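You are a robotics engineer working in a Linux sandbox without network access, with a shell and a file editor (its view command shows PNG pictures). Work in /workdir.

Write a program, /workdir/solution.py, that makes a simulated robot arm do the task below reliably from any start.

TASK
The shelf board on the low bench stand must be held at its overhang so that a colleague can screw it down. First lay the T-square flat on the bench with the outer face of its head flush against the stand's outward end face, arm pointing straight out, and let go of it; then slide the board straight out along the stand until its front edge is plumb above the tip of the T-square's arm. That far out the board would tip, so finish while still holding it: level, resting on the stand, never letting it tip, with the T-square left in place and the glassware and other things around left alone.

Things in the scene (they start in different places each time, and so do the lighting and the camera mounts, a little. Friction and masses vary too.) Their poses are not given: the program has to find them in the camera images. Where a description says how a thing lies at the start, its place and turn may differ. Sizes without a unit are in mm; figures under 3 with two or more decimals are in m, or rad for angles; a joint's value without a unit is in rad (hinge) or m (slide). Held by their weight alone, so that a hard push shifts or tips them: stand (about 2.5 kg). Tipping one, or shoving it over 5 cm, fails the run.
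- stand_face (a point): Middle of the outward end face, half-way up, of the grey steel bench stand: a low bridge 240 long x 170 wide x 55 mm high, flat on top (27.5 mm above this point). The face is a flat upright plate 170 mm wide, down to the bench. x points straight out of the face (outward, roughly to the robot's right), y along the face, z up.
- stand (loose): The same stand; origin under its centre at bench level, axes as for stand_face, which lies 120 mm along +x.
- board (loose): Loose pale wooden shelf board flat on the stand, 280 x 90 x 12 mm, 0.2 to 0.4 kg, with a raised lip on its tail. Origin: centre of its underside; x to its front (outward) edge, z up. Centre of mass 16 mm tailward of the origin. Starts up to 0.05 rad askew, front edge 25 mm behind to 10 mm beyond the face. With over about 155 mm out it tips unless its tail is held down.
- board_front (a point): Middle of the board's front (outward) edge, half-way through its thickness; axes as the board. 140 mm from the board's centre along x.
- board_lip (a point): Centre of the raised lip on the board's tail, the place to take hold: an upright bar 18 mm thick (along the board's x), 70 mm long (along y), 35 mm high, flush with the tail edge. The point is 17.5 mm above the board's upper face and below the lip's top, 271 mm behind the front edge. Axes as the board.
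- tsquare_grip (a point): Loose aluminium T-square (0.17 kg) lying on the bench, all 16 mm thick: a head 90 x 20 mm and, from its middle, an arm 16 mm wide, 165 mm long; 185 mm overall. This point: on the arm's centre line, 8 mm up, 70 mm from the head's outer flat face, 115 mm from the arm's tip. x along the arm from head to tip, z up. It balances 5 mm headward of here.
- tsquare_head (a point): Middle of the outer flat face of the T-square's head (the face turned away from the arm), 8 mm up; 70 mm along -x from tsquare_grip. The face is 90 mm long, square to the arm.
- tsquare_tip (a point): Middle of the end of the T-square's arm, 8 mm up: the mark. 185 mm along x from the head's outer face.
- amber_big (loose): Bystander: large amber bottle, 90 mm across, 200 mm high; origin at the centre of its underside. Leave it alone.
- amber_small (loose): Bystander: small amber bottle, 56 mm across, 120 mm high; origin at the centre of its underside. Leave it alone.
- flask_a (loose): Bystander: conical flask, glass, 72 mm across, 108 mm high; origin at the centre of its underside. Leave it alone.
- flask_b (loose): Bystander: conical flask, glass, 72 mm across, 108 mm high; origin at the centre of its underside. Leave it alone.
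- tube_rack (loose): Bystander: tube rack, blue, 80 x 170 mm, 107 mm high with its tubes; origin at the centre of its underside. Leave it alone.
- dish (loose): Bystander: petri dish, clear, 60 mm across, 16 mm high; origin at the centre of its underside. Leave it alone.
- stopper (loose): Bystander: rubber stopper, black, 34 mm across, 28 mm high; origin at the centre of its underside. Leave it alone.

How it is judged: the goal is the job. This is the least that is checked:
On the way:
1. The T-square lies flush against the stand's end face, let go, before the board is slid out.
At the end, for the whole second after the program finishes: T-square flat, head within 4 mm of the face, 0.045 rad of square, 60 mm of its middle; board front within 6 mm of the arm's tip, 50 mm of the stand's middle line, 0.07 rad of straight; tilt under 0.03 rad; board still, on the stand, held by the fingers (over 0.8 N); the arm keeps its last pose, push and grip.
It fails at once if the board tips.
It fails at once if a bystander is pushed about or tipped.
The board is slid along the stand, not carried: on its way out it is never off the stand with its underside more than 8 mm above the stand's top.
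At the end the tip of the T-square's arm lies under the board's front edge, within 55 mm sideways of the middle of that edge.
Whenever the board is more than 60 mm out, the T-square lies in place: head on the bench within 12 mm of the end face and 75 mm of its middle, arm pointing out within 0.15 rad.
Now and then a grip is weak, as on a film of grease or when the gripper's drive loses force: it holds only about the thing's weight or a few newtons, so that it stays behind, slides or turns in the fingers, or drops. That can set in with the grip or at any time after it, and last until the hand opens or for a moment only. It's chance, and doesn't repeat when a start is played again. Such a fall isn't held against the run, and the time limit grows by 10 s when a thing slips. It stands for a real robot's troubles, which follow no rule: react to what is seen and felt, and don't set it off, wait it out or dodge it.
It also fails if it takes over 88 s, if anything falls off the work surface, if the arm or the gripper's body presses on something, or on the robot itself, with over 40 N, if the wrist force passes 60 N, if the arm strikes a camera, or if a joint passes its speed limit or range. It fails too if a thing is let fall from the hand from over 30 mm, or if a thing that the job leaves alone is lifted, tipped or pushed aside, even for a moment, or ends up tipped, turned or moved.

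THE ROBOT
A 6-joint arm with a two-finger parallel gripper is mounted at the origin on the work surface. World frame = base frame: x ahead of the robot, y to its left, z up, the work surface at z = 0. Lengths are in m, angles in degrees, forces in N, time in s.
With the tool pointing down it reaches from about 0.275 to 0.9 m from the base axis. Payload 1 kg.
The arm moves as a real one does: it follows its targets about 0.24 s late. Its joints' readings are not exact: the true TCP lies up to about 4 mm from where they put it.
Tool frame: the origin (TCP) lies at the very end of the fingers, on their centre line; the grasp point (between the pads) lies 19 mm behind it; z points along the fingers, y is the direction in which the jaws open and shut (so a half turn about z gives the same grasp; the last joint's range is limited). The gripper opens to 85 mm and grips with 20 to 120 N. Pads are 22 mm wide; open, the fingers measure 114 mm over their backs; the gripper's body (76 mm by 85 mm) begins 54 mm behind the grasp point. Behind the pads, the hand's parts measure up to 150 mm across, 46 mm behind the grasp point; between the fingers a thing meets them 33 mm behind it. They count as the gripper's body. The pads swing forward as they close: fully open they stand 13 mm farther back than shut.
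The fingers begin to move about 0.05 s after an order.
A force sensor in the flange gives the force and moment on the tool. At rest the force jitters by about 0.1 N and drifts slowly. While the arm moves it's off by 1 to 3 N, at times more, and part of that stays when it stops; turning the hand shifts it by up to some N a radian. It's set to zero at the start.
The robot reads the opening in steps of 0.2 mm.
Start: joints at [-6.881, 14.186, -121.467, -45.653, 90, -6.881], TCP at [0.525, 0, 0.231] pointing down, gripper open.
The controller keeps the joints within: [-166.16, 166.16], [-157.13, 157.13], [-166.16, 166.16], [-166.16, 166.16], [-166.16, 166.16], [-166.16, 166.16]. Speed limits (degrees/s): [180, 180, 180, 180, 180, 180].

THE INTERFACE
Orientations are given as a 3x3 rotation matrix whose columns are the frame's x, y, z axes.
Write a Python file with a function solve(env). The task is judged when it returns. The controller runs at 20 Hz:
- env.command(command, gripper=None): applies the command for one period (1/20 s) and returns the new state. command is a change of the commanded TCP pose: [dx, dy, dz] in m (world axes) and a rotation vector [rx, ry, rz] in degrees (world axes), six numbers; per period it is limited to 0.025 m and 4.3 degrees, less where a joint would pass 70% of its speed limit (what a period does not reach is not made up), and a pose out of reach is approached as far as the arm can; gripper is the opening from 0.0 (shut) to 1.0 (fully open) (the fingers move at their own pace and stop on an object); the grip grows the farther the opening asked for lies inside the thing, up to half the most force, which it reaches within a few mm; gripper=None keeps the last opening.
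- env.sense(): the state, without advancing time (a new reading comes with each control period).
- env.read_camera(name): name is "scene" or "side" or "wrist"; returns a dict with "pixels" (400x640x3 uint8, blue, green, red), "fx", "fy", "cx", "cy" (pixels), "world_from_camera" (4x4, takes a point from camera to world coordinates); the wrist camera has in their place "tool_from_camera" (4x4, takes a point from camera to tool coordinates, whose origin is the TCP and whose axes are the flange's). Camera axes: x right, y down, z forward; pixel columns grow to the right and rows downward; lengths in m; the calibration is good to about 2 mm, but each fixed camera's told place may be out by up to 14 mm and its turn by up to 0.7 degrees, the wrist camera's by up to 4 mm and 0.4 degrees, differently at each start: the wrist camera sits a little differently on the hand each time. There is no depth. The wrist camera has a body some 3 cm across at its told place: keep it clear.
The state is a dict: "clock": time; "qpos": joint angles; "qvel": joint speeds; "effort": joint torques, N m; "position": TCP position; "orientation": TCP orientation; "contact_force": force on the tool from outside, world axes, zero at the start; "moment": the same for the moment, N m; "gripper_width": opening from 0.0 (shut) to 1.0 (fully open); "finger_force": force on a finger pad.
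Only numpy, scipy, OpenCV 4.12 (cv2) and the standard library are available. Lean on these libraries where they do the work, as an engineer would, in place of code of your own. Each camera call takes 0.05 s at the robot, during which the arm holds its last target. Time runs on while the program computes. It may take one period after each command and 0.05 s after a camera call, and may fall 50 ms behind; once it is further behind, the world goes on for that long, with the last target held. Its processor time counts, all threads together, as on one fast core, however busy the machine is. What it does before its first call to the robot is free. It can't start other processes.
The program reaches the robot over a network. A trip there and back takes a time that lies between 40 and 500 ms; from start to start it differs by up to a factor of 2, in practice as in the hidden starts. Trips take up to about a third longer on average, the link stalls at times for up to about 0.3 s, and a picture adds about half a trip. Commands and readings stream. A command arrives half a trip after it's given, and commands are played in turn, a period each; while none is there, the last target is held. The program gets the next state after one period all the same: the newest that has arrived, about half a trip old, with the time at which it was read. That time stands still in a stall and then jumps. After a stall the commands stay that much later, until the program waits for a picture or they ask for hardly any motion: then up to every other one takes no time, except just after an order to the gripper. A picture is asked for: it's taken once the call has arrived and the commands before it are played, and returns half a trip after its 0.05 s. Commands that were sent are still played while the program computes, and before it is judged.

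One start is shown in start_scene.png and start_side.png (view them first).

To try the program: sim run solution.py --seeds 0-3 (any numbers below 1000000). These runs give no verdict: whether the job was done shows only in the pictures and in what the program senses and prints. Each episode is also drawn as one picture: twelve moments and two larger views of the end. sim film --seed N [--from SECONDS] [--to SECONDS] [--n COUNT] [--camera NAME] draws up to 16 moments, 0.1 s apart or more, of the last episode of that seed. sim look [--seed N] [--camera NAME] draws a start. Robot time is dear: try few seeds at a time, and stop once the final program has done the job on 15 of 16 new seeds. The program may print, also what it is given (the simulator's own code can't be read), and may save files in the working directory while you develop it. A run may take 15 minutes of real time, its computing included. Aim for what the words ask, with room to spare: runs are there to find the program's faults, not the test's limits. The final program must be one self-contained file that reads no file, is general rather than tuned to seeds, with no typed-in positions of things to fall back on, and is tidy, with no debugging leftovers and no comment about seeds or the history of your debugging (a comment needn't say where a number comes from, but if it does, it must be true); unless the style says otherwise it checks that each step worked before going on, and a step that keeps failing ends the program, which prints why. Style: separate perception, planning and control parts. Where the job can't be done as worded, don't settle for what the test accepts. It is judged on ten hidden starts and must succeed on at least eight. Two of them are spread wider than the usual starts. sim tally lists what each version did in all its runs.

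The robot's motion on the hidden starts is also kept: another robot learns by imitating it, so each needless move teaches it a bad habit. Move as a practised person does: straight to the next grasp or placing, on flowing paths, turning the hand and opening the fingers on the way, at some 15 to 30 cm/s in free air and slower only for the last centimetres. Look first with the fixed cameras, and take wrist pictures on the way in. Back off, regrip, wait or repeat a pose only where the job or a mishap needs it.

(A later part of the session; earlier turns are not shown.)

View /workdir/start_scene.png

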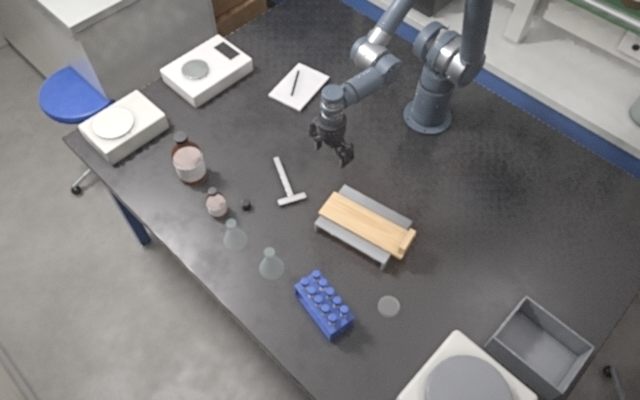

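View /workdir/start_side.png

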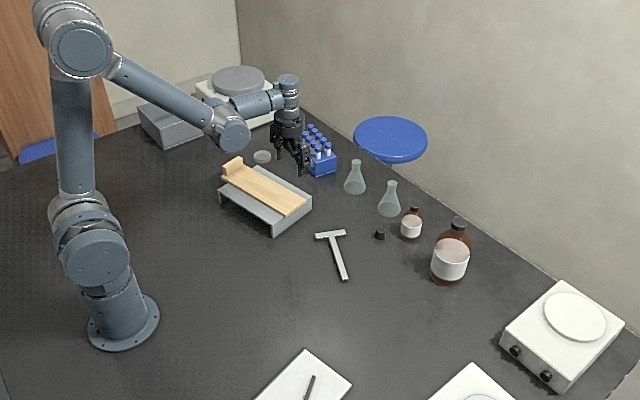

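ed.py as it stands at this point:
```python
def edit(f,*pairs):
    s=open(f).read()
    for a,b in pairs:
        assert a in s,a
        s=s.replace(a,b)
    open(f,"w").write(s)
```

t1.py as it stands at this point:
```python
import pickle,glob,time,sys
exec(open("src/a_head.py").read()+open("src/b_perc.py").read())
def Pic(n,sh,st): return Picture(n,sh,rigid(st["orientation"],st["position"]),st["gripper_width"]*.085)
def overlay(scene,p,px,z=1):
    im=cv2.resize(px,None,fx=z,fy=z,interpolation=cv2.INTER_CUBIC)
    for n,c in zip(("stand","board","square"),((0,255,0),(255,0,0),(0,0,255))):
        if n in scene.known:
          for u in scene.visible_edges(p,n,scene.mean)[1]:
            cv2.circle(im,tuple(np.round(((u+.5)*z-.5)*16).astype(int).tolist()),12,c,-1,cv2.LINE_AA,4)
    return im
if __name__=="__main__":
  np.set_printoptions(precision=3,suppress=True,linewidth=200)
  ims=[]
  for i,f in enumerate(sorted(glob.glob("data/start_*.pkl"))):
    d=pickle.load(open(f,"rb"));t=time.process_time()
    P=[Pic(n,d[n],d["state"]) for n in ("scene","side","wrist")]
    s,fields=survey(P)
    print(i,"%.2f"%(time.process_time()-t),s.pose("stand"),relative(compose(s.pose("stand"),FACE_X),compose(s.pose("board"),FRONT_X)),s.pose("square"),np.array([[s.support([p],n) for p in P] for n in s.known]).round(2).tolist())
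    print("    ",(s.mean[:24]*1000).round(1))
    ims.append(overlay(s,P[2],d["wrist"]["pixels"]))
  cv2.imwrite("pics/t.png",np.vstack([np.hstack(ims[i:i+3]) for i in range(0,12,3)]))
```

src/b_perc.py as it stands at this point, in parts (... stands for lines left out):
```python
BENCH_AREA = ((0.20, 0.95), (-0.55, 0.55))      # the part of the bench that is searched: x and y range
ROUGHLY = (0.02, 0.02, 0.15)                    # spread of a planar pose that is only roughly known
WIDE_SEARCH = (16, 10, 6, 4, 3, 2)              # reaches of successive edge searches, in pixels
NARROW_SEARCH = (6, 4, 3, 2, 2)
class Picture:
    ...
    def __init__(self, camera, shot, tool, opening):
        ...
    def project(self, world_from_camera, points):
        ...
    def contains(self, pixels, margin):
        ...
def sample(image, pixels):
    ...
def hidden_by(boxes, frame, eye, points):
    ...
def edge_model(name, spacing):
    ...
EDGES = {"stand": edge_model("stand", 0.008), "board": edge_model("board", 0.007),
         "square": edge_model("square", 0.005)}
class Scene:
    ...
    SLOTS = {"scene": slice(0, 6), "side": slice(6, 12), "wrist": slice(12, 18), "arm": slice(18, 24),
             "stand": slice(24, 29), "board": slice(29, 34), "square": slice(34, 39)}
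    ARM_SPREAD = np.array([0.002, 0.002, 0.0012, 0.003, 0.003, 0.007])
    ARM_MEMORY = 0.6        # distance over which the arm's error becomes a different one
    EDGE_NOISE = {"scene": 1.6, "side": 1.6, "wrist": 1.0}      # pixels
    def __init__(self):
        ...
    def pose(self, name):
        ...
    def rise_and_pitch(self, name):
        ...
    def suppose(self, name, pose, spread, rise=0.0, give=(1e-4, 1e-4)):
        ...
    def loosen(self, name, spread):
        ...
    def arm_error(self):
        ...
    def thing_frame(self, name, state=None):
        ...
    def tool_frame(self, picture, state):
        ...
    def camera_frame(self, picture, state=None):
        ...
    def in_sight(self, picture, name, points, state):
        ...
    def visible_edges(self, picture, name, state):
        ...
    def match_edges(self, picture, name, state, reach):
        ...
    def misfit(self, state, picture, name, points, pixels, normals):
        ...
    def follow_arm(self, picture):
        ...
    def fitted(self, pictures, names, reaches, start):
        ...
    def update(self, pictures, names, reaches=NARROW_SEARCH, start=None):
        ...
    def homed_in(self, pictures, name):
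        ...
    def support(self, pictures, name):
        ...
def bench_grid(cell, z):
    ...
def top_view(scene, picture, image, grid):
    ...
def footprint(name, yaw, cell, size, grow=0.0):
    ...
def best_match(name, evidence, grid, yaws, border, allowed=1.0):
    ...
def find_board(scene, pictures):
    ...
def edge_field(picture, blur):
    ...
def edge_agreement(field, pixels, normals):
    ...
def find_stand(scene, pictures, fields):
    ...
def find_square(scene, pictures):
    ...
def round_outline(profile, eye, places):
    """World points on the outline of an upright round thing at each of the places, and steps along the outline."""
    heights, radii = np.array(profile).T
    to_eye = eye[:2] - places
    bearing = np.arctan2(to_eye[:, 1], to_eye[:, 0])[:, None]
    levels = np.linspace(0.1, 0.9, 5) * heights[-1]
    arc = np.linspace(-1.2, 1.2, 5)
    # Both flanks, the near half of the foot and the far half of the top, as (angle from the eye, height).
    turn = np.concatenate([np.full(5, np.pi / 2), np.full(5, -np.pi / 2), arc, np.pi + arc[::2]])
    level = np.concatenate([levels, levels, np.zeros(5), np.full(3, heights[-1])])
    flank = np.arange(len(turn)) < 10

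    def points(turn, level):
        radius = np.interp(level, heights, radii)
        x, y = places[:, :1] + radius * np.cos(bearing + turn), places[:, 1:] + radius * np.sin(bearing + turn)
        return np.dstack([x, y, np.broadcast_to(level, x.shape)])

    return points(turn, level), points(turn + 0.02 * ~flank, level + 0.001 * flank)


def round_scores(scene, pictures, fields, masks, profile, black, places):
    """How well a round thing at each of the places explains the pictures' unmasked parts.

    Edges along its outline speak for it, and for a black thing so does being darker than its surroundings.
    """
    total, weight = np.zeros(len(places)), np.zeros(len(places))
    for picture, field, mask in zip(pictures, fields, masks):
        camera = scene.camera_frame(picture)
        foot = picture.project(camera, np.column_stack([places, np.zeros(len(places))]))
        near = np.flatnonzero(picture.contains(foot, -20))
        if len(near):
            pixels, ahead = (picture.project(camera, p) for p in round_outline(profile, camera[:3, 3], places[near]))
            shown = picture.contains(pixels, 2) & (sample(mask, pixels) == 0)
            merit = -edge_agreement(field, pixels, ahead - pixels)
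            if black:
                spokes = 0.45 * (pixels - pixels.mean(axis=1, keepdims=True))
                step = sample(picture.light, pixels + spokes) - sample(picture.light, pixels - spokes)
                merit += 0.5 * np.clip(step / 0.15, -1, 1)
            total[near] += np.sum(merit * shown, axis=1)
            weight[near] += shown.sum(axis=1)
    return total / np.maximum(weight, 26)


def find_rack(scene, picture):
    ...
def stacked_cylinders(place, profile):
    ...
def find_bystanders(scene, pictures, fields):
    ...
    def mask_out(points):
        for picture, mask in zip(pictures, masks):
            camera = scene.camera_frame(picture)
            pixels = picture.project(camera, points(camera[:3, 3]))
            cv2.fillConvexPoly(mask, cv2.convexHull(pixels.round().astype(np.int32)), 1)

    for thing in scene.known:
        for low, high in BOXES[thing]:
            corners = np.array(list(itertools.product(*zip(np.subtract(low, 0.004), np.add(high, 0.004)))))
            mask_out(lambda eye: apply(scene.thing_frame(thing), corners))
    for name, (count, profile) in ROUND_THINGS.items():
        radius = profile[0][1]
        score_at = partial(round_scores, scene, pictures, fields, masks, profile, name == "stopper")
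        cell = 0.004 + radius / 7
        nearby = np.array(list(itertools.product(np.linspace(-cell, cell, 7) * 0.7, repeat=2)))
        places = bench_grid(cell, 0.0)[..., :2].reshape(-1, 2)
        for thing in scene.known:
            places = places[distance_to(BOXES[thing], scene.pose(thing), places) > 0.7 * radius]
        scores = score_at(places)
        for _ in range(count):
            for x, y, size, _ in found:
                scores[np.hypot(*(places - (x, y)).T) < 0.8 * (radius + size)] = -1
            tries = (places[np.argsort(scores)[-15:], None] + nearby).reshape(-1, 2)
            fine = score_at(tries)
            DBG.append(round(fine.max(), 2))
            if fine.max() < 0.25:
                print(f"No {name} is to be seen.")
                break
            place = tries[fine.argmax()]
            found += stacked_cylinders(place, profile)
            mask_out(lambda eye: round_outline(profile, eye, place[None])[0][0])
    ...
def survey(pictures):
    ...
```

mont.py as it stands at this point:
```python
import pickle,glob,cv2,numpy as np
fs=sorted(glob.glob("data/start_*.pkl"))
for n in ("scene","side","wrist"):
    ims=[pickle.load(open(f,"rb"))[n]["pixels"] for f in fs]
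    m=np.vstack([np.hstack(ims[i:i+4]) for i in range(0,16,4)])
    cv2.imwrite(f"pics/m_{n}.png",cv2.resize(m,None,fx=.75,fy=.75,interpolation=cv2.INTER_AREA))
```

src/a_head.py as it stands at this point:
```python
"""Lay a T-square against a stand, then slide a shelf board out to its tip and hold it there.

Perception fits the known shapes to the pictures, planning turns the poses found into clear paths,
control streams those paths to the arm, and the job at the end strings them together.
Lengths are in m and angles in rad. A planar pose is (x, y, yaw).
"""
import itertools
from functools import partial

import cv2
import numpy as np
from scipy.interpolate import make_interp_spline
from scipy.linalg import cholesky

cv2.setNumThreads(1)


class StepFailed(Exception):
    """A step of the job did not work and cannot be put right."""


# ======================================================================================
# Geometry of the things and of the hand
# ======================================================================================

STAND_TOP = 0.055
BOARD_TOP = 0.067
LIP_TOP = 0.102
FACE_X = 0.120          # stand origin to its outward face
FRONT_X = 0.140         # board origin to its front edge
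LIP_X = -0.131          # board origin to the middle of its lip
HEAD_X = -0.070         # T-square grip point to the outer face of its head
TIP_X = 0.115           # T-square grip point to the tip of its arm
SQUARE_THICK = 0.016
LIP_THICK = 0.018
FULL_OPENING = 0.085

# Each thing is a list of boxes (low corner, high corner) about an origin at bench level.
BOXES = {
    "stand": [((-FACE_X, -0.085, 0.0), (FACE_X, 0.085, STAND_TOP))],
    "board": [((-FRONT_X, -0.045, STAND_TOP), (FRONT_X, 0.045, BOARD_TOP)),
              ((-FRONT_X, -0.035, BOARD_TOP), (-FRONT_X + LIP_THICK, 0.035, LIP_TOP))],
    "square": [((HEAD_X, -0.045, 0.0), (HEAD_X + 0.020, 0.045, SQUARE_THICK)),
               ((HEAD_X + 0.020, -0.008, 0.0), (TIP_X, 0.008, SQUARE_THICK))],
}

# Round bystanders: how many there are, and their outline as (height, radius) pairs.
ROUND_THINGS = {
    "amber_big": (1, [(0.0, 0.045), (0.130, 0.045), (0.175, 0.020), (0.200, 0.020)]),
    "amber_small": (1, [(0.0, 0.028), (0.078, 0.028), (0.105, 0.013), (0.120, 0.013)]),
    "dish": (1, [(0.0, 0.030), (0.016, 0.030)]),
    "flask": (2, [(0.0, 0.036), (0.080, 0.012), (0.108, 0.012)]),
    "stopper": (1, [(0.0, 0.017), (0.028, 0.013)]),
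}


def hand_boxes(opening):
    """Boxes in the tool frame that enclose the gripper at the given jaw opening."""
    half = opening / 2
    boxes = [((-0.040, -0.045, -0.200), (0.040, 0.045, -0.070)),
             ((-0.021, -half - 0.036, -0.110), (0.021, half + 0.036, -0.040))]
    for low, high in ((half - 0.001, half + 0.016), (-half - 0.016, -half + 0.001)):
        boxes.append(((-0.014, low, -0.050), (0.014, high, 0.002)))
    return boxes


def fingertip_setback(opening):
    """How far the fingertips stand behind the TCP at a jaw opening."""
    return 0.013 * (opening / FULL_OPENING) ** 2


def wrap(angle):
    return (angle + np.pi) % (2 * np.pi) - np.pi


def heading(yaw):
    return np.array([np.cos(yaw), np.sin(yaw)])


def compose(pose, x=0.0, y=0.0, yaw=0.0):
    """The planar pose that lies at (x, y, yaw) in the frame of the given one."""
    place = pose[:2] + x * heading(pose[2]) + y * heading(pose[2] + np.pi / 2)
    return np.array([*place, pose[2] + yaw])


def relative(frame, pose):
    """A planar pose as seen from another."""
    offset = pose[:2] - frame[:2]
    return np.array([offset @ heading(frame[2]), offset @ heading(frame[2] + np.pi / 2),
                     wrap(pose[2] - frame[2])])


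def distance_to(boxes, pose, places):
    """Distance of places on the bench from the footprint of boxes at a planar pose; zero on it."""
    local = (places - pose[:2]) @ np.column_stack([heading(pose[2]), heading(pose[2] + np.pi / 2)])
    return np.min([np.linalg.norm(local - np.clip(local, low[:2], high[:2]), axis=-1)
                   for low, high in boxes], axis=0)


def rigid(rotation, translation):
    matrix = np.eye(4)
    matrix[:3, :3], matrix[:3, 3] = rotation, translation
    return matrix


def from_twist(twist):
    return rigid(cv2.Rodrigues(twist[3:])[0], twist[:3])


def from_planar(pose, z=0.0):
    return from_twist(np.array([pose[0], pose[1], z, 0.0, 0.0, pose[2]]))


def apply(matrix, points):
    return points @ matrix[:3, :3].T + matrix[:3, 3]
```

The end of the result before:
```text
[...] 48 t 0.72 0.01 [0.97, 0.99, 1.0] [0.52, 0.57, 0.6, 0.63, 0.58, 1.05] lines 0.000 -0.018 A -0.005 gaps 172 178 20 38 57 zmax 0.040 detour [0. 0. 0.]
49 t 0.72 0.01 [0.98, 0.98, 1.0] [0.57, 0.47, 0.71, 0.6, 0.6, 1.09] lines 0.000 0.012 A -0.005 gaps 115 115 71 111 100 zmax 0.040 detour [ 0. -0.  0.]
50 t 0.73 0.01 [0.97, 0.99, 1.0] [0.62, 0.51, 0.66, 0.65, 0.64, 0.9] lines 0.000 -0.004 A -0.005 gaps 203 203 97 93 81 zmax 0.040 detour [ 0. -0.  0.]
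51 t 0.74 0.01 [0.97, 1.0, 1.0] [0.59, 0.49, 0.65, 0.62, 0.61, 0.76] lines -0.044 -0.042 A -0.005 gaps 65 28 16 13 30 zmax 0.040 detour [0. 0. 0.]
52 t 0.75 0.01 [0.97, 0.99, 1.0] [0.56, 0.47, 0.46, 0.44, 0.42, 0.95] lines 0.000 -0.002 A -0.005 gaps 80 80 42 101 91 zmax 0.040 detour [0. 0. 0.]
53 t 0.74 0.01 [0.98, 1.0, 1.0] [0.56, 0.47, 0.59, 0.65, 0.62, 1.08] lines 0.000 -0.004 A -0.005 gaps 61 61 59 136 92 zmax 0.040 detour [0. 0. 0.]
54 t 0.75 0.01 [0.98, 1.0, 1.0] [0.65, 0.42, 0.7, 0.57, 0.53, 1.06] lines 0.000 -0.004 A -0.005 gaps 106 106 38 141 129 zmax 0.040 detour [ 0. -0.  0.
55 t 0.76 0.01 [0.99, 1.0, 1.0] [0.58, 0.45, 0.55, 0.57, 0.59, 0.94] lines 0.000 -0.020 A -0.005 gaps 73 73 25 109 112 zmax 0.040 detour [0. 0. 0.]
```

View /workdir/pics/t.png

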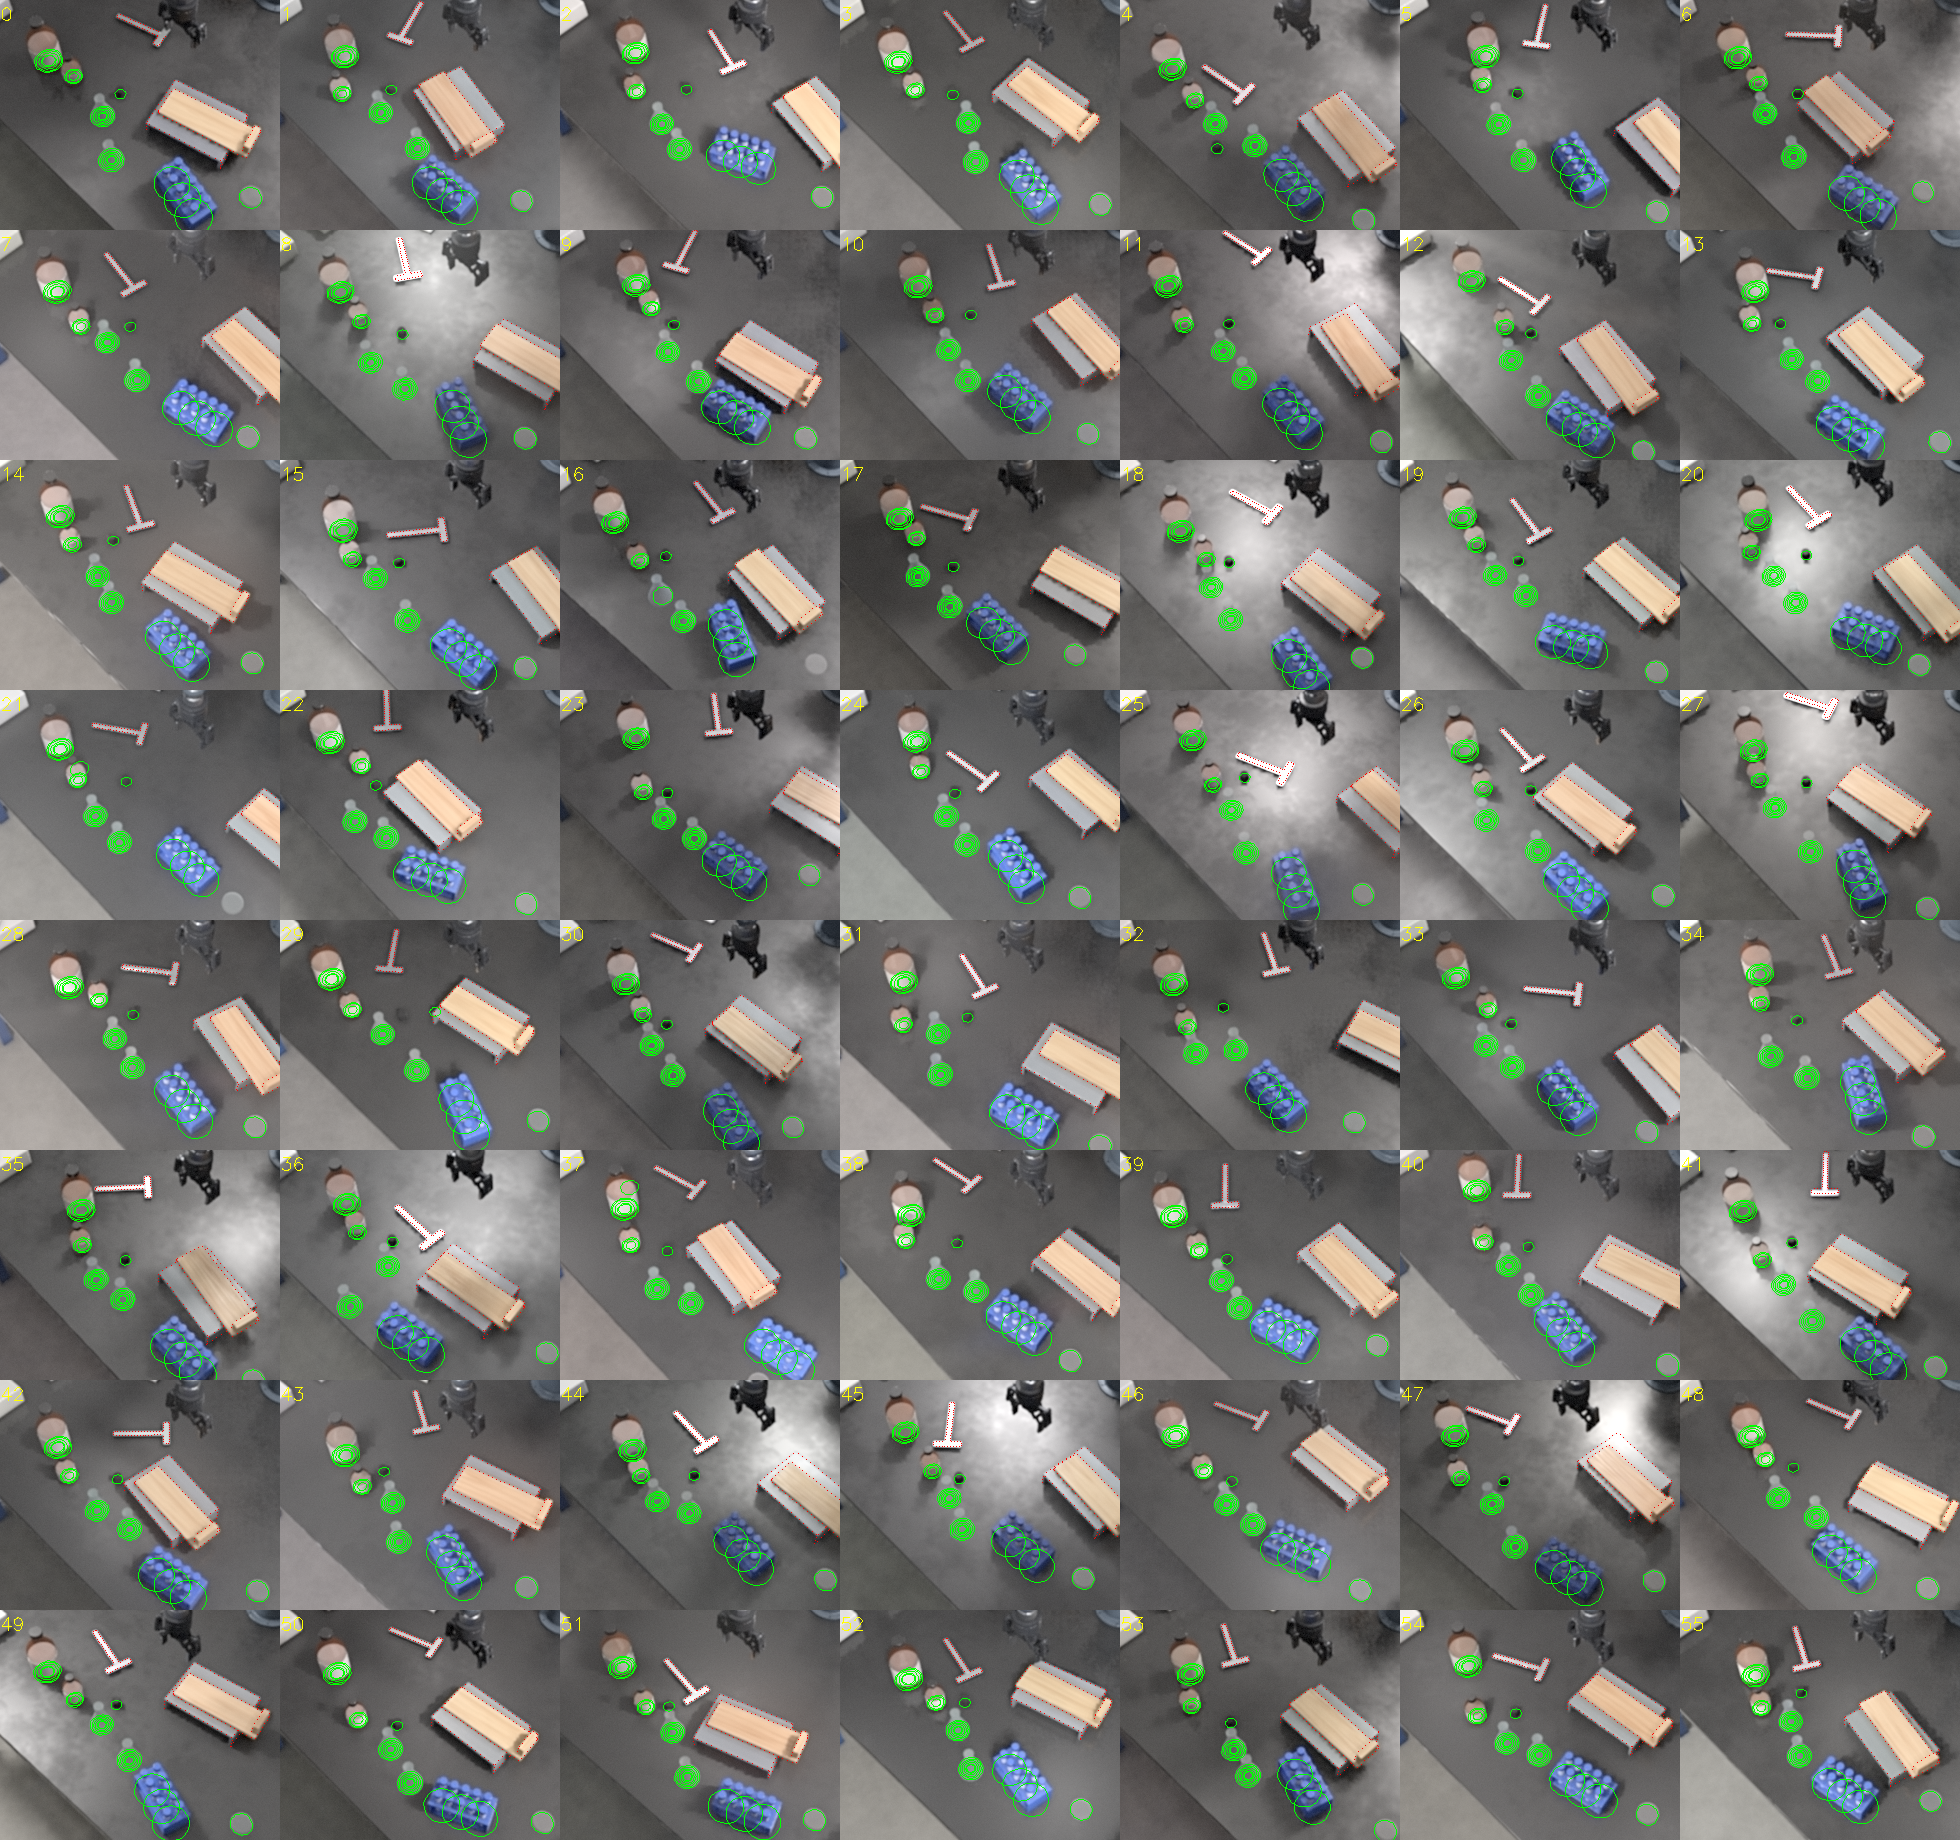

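```bash
cd /workdir; python3 - <<'E'
from ed import edit
s=open("src/a_head.py").read()
import re
d=re.search(r'    "dish": \(\d.*\n',s).group(0)
s=s.replace(d,"").replace('    "stopper"',d+'    "stopper"')
open("src/a_head.py","w").write(s)
edit("src/b_perc.py",("merit += 0.5 * np.clip(step / 0.15, -1, 1)","merit += 0.5 * np.clip(step / 0.15, -1, 1) * (sample(mask, pixels + 1.5 * spokes) == 0)"))
E
cat > t7.py <<'E'
from t1 import *
from scipy.optimize import minimize
S=[]
for i,f in enumerate(sorted(glob.glob("data/start_*.pkl"))):
    d=pickle.load(open(f,"rb"));P=[Pic(n,d[n],d["state"]) for n in ("scene","side","wrist")]
    s,F=survey(P);DBG.clear();B=find_bystanders(s,P,F);S.append((s,P,F,B));print(i,[float(x) for x in DBG],B[-1,:2].round(3),end=" | " if i%2==0 else "\n")
nb=np.array(list(itertools.product(np.linspace(-.005,.005,9),repeat=2)))
def sc(prof,r,black): return np.mean([round_scores(s,P,F,[np.zeros((400,640),np.uint8)]*3,prof,black,B[np.isclose(B[:,2],r)][0,:2]+nb).max() for s,P,F,B in S[:24]])
for rb,rt in itertools.product((.013,.015,.017),(.011,.013,.015,.017)): print(rb,rt,round(sc([(0,rb),(.028,rt)],.017,False),3))
for h,r in itertools.product((.07,.08,.09),(.010,.012,.014)): print("flask",h,r,round(sc([(0,.036),(h,r),(.108,r)],.036,False),3))
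E
OMP_NUM_THREADS=1 python3 t7.py
```

```text
0 [0.62, 0.51, 0.67, 0.59, 0.62, 0.98] [ 0.664 -0.11 ] | 1 [0.62, 0.51, 0.65, 0.61, 0.7, 0.73] [ 0.684 -0.153]
2 [0.57, 0.51, 0.61, 0.59, 0.59, 0.99] [ 0.658 -0.14 ] | 3 [0.58, 0.51, 0.45, 0.45, 0.55, 0.9] [ 0.703 -0.149]
4 [0.58, 0.5, 0.65, 0.64, 0.57, 1.04] [ 0.838 -0.029] | 5 [0.6, 0.45, 0.61, 0.6, 0.7, 0.94] [ 0.696 -0.14 ]
6 [0.58, 0.54, 0.67, 0.67, 0.66, 0.87] [ 0.676 -0.121] | 7 [0.66, 0.48, 0.49, 0.41, 0.74, 1.02] [ 0.665 -0.109]
8 [0.51, 0.45, 0.48, 0.48, 0.71, 0.99] [ 0.674 -0.119] | 9 [0.53, 0.54, 0.64, 0.6, 0.67, 0.93] [ 0.697 -0.14 ]
10 [0.63, 0.56, 0.62, 0.58, 0.64, 0.98] [ 0.652 -0.111] | 11 [0.64, 0.49, 0.62, 0.61, 0.73, 0.88] [ 0.686 -0.148]
12 [0.51, 0.43, 0.6, 0.49, 0.69, 0.9] [ 0.68  -0.095] | 13 [0.56, 0.48, 0.63, 0.58, 0.6, 0.96] [ 0.695 -0.184]
14 [0.54, 0.49, 0.54, 0.53, 0.68, 1.04] [ 0.677 -0.174] | 15 [0.56, 0.42, 0.58, 0.57, 0.75, 1.01] [ 0.703 -0.094]
16 [0.61, 0.52, 0.66, 0.64, 0.5, 1.06] [ 0.679 -0.158] | 17 [0.58, 0.57, 0.69, 0.66, 0.71, 0.94] [ 0.703 -0.101]
18 [0.57, 0.38, 0.37, 0.37, 0.64, 1.02] [ 0.706 -0.142] | 19 [0.57, 0.44, 0.56, 0.51, 0.7, 1.01] [ 0.698 -0.111]
20 [0.63, 0.33, 0.45, 0.4, 0.52, 1.09] [ 0.682 -0.108] | 21 [0.53, 0.51, 0.37, 0.37, 0.57, 1.05] [ 0.653 -0.15 ]
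22 [0.58, 0.51, 0.65, 0.62, 0.66, 0.85] [ 0.745 -0.175] | 23 [0.59, 0.49, 0.69, 0.69, 0.69, 0.92] [ 0.738 -0.139]
24 [0.58, 0.46, 0.54, 0.51, 0.7, 1.12] [ 0.705 -0.13 ] | 25 [0.52, 0.39, 0.49, 0.44, 0.66, 1.02] [ 0.656 -0.156]
26 [0.58, 0.37, 0.56, 0.38, 0.69, 1.11] [ 0.661 -0.095] | 27 [0.52, 0.43, 0.51, 0.46, 0.78, 1.04] [ 0.666 -0.132]
28 [0.65, 0.54, 0.41, 0.39, 0.75, 0.93] [ 0.674 -0.116] | 29 [0.59, 0.51, 0.55, 0.4, 0.57, 0.85] [ 0.592 -0.058]
30 [0.59, 0.51, 0.67, 0.65, 0.75, 1.04] [ 0.714 -0.142] | 31 [0.64, 0.45, 0.5, 0.45, 0.72, 1.06] [ 0.648 -0.109]
32 [0.59, 0.44, 0.57, 0.51, 0.65, 1.15] [ 0.684 -0.172] | 33 [0.62, 0.56, 0.58, 0.58, 0.69, 1.01] [ 0.721 -0.128]
34 [0.58, 0.46, 0.63, 0.63, 0.56, 0.89] [ 0.69  -0.128] | 35 [0.61, 0.44, 0.6, 0.59, 0.59, 1.16] [ 0.71  -0.097]
36 [0.55, 0.45, 0.52, 0.48, 0.71, 1.0] [ 0.689 -0.16 ] | 37 [0.55, 0.49, 0.46, 0.43, 0.44, 1.07] [ 0.711 -0.149]
38 [0.54, 0.45, 0.45, 0.43, 0.65, 0.98] [ 0.681 -0.151] | 39 [0.6, 0.54, 0.42, 0.41, 0.71, 1.02] [ 0.724 -0.121]
40 [0.59, 0.46, 0.56, 0.54, 0.54, 1.14] [ 0.68  -0.108] | 41 [0.57, 0.5, 0.47, 0.37, 0.62, 0.8] [ 0.679 -0.147]
42 [0.58, 0.56, 0.59, 0.57, 0.67, 0.84] [ 0.679 -0.15 ] | 43 [0.6, 0.45, 0.58, 0.58, 0.7, 0.94] [ 0.671 -0.185]
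44 [0.53, 0.46, 0.59, 0.57, 0.77, 0.95] [ 0.663 -0.106] | 45 [0.55, 0.43, 0.49, 0.49, 0.77, 0.82] [ 0.685 -0.122]
46 [0.56, 0.49, 0.66, 0.62, 0.61, 0.73] [ 0.693 -0.13 ] | 47 [0.6, 0.45, 0.62, 0.62, 0.76, 0.91] [ 0.699 -0.142]
48 [0.52, 0.57, 0.63, 0.58, 0.6, 1.05] [ 0.687 -0.146] | 49 [0.57, 0.47, 0.6, 0.6, 0.71, 1.09] [ 0.66  -0.121]
50 [0.62, 0.51, 0.65, 0.64, 0.66, 0.83] [ 0.721 -0.101] | 51 [0.59, 0.49, 0.62, 0.61, 0.65, 0.75] [ 0.69  -0.143]
52 [0.56, 0.47, 0.44, 0.42, 0.46, 0.95] [ 0.656 -0.123] | 53 [0.56, 0.47, 0.65, 0.62, 0.59, 1.04] [ 0.732 -0.119]
54 [0.65, 0.42, 0.57, 0.53, 0.7, 1.06] [ 0.71  -0.134] | 55 [0.58, 0.45, 0.57, 0.59, 0.55, 0.94] [ 0.664 -0.156]
0.013 0.011 0.374
0.013 0.013 0.369
0.013 0.015 0.336
0.013 0.017 0.287
0.015 0.011 0.459
0.015 0.013 0.465
0.015 0.015 0.434
0.015 0.017 0.38
0.017 0.011 0.501
0.017 0.013 0.513
0.017 0.015 0.491
0.017 0.017 0.444
flask 0.07 0.01 0.495
flask 0.07 0.012 0.551
flask 0.07 0.014 0.586
flask 0.08 0.01 0.522
flask 0.08 0.012 0.579
flask 0.08 0.014 0.614
flask 0.09 0.01 0.553
flask 0.09 0.012 0.6
flask 0.09 0.014 0.623
```

```bash
cd /workdir; python3 - <<'E'
from ed import edit
edit("src/a_head.py",("(0.080, 0.012), (0.108, 0.012)","(0.085, 0.014), (0.108, 0.014)"))
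edit("src/b_perc.py",("the far half of the top, as","the rim of the top, as"),
("arc, np.pi + arc[::2]])","arc, np.arange(8) * np.pi / 4])"),("np.full(3, heights[-1])","np.full(8, heights[-1])"),
("np.maximum(weight, 26)","np.maximum(weight, 42)"),
("            place = tries[fine.argmax()]\n","            place = tries[fine.argmax()]\n            if name == 'stopper': DBG.append(round(fine[np.hypot(*(tries-place).T)>.03].max(initial=scores[np.hypot(*(places-place).T)>.03].max()),2))\n"))
E
sed -i '/^nb=/,$d' t7.py; OMP_NUM_THREADS=1 python3 t7.py
```

```text
0 [0.58, 0.43, 0.64, 0.57, 0.5, 0.84, 0.54] [ 0.664 -0.11 ] | 1 [0.56, 0.39, 0.62, 0.57, 0.7, 0.64, 0.55] [ 0.684 -0.153]
2 [0.51, 0.44, 0.61, 0.59, 0.59, 0.85, 0.51] [ 0.658 -0.14 ] | 3 [0.53, 0.46, 0.48, 0.49, 0.58, 0.8, 0.67] [ 0.703 -0.149]
4 [0.51, 0.44, 0.65, 0.64, 0.53, 0.68, 0.48] [ 0.839 -0.026] | No flask is to be seen.
5 [0.59, 0.32, 0.62, 0.21, 0.63, 0.82, 0.63] [ 0.7   -0.139]
6 [0.51, 0.46, 0.65, 0.63, 0.65, 0.73, 0.52] [ 0.676 -0.121] | 7 [0.63, 0.45, 0.53, 0.45, 0.72, 0.85, 0.47] [ 0.664 -0.108]
8 [0.48, 0.43, 0.49, 0.49, 0.68, 0.85, 0.51] [ 0.673 -0.121] | 9 [0.49, 0.47, 0.6, 0.58, 0.52, 0.8, 0.51] [ 0.697 -0.139]
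10 [0.59, 0.48, 0.61, 0.58, 0.63, 0.85, 0.47] [ 0.651 -0.111] | 11 [0.59, 0.46, 0.62, 0.61, 0.6, 0.75, 0.5] [ 0.684 -0.149]
12 [0.45, 0.39, 0.61, 0.51, 0.52, 0.75, 0.43] [ 0.679 -0.094] | 13 [0.52, 0.34, 0.63, 0.57, 0.5, 0.82, 0.56] [ 0.693 -0.187]
14 [0.5, 0.38, 0.57, 0.58, 0.53, 0.89, 0.44] [ 0.677 -0.175] | 15 [0.53, 0.37, 0.6, 0.3, 0.35, 0.87, 0.5] [ 0.703 -0.095]
16 [0.57, 0.44, 0.63, 0.61, 0.39, 0.89, 0.61] [ 0.679 -0.158] | 17 [0.53, 0.49, 0.66, 0.64, 0.69, 0.82, 0.59] [ 0.703 -0.101]
18 [0.54, 0.35, 0.42, 0.36, 0.52, 0.89, 0.5] [ 0.706 -0.142] | 19 [0.54, 0.36, 0.59, 0.55, 0.69, 0.86, 0.5] [ 0.696 -0.111]
No flask is to be seen.
20 [0.55, 0.26, 0.38, 0.2, 0.45, 0.93, 0.44] [ 0.684 -0.108] | 21 [0.5, 0.47, 0.43, 0.43, 0.5, 0.93, 0.41] [ 0.655 -0.15 ]
22 [0.49, 0.43, 0.63, 0.61, 0.65, 0.72, 0.56] [ 0.746 -0.174] | 23 [0.51, 0.43, 0.68, 0.67, 0.67, 0.76, 0.49] [ 0.738 -0.139]
24 [0.55, 0.35, 0.58, 0.55, 0.69, 1.0, 0.61] [ 0.704 -0.13 ] | 25 [0.46, 0.33, 0.5, 0.46, 0.66, 0.87, 0.47] [ 0.656 -0.156]
26 [0.52, 0.36, 0.56, 0.43, 0.68, 0.95, 0.46] [ 0.661 -0.095] | 27 [0.5, 0.32, 0.52, 0.44, 0.43, 0.87, 0.46] [ 0.665 -0.134]
28 [0.57, 0.45, 0.46, 0.41, 0.64, 0.82, 0.57] [ 0.674 -0.117] | 29 [0.52, 0.42, 0.56, 0.43, 0.59, 0.69, 0.67] [ 0.676 -0.121]
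30 [0.5, 0.44, 0.65, 0.63, 0.64, 0.9, 0.48] [ 0.714 -0.14 ] | 31 [0.6, 0.39, 0.55, 0.44, 0.72, 0.9, 0.58] [ 0.648 -0.109]
32 [0.54, 0.42, 0.58, 0.44, 0.66, 1.01, 0.7] [ 0.684 -0.172] | 33 [0.57, 0.47, 0.58, 0.57, 0.64, 0.87, 0.62] [ 0.721 -0.128]
34 [0.53, 0.36, 0.63, 0.28, 0.46, 0.77, 0.53] [ 0.689 -0.128] | 35 [0.56, 0.37, 0.62, 0.6, 0.45, 1.01, 0.5] [ 0.708 -0.098]
36 [0.5, 0.31, 0.54, 0.49, 0.69, 0.84, 0.44] [ 0.689 -0.159] | 37 [0.51, 0.44, 0.5, 0.48, 0.41, 0.95, 0.5] [ 0.71 -0.15]
No flask is to be seen.
38 [0.53, 0.34, 0.44, 0.22, 0.62, 0.81, 0.46] [ 0.681 -0.151] | 39 [0.56, 0.49, 0.46, 0.45, 0.55, 0.92, 0.51] [ 0.722 -0.121]
40 [0.56, 0.38, 0.6, 0.57, 0.54, 0.97, 0.5] [ 0.681 -0.109] | 41 [0.55, 0.45, 0.45, 0.4, 0.61, 0.74, 0.48] [ 0.677 -0.151]
42 [0.54, 0.44, 0.61, 0.58, 0.67, 0.69, 0.5] [ 0.679 -0.15 ] | 43 [0.56, 0.43, 0.6, 0.61, 0.69, 0.82, 0.51] [ 0.671 -0.184]
44 [0.46, 0.33, 0.59, 0.27, 0.43, 0.83, 0.57] [ 0.66  -0.108] | 45 [0.48, 0.4, 0.52, 0.53, 0.76, 0.67, 0.48] [ 0.686 -0.124]
46 [0.47, 0.42, 0.63, 0.62, 0.61, 0.62, 0.53] [ 0.695 -0.124] | 47 [0.54, 0.39, 0.62, 0.61, 0.73, 0.79, 0.52] [ 0.7   -0.142]
48 [0.46, 0.41, 0.63, 0.59, 0.61, 0.91, 0.62] [ 0.687 -0.146] | 49 [0.55, 0.43, 0.62, 0.59, 0.69, 0.93, 0.52] [ 0.66  -0.121]
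50 [0.57, 0.42, 0.63, 0.62, 0.67, 0.72, 0.56] [ 0.721 -0.103] | 51 [0.52, 0.42, 0.59, 0.59, 0.65, 0.62, 0.56] [ 0.69  -0.145]
52 [0.51, 0.4, 0.46, 0.46, 0.46, 0.83, 0.63] [ 0.655 -0.124] | 53 [0.48, 0.38, 0.61, 0.59, 0.59, 0.91, 0.53] [ 0.731 -0.121]
54 [0.61, 0.37, 0.58, 0.27, 0.53, 0.91, 0.53] [ 0.71  -0.134] | No flask is to be seen.
55 [0.52, 0.35, 0.58, 0.24, 0.42, 0.83, 0.53] [ 0.663 -0.156]
```

```bash
cd /workdir; cat > t8.py <<'E'
from t1 import *
S=[]
for i,f in enumerate(sorted(glob.glob("data/start_*.pkl"))):
    d=pickle.load(open(f,"rb"));P=[Pic(n,d[n],d["state"]) for n in ("scene","side","wrist")]
    s,F=survey(P);B=find_bystanders(s,P,F);S.append((s,P,F,B))
prof=ROUND_THINGS["stopper"][1];res={}
for s,P,F,B in S:
    pl=bench_grid(.0064,0)[...,:2].reshape(-1,2)
    for t in s.known: pl=pl[distance_to(BOXES[t],s.pose(t),pl)>.012]
    for x,y,r,h in B[:-1]: pl=pl[np.hypot(*(pl-(x,y)).T)>.8*(r+.017)]
    pl=np.vstack([pl,B[-1,:2]]);true=np.hypot(*(pl-B[-1,:2]).T)<.03
    E=[];D=[];W=[];D2=[];E2=[]
    for p,f in zip(P,F):
        c=s.camera_frame(p);px,ah=(p.project(c,q) for q in round_outline(prof,c[:3,3],pl))
        sh=p.contains(px,2);e=-edge_agreement(f,px,ah-px)
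        mid=px.mean(1,keepdims=True);sp=.45*(px-mid)
        st=np.clip((sample(p.light,px+sp)-sample(p.light,px-sp))/.15,-1,1)
        vis=s.in_sight(p,"x",np.c_[pl,0*pl[:,0]+.02],s.mean)
        w=sh.mean(1)*vis;n=np.maximum(sh.sum(1),1)
        inner=sample(p.light,mid+.6*(px-mid));outer=sample(p.light,mid+1.5*(px-mid))
        D2.append(np.clip((np.quantile(outer,.3,axis=1)-np.quantile(inner,.3,axis=1))/.15,-1,1))
        E.append((e*sh).sum(1)/n);D.append((st*sh).sum(1)/n);W.append(w);E2.append(np.quantile(e,.3,axis=1))
    E,D,W,D2,E2=map(np.array,(E,D,W,D2,E2))
    av=lambda X:(X*W).sum(0)/np.maximum(W.sum(0),1.7)
    for k,v in {"E":av(E),"E+.5D":av(E+.5*D),"E+.25D":av(E+.25*D),"E+.25D2":av(E+.25*D2),"E+.5D2":av(E+.5*D2),"E+E2+.25D2":av(E+E2+.25*D2),"E+E2+.5D":av(E+E2+.5*D)}.items():
        res.setdefault(k,[]).append((v[true].max()-v[~true].max())/v[true].max())
for k,v in res.items(): print(k,np.sort(v)[:8].round(2),np.argsort(v)[:8],np.median(v).round(2))
E
OMP_NUM_THREADS=1 python3 t8.py
```

```text
No flask is to be seen.
No flask is to be seen.
No flask is to be seen.
No flask is to be seen.
E [0.04 0.13 0.14 0.18 0.23 0.25 0.29 0.31] [51 46  4  1 34 50 22 47] 0.42
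E+.5D [0.07 0.11 0.13 0.15 0.22 0.22 0.22 0.23] [51  1 29  6 34 13 19 31] 0.4
E+.25D [0.06 0.16 0.25 0.27 0.27 0.29 0.29 0.3 ] [51  1 34  6 31 29 46 13] 0.46
E+.25D2 [0.02 0.03 0.16 0.17 0.19 0.21 0.22 0.23] [51  1 29 46  4 22 34 42] 0.36
E+.5D2 [-0.02  0.01  0.02  0.05  0.11  0.11  0.13  0.15] [29 51  1 45 42 46  4 22] 0.25
E+E2+.25D2 [-0.02  0.08  0.09  0.19  0.22  0.23  0.27  0.28] [51  1 22 46 50 29 34 41] 0.48
E+E2+.5D [-0.03  0.09  0.1   0.17  0.18  0.21  0.24  0.26] [51  1 22 50 29 46 13 34] 0.49
```

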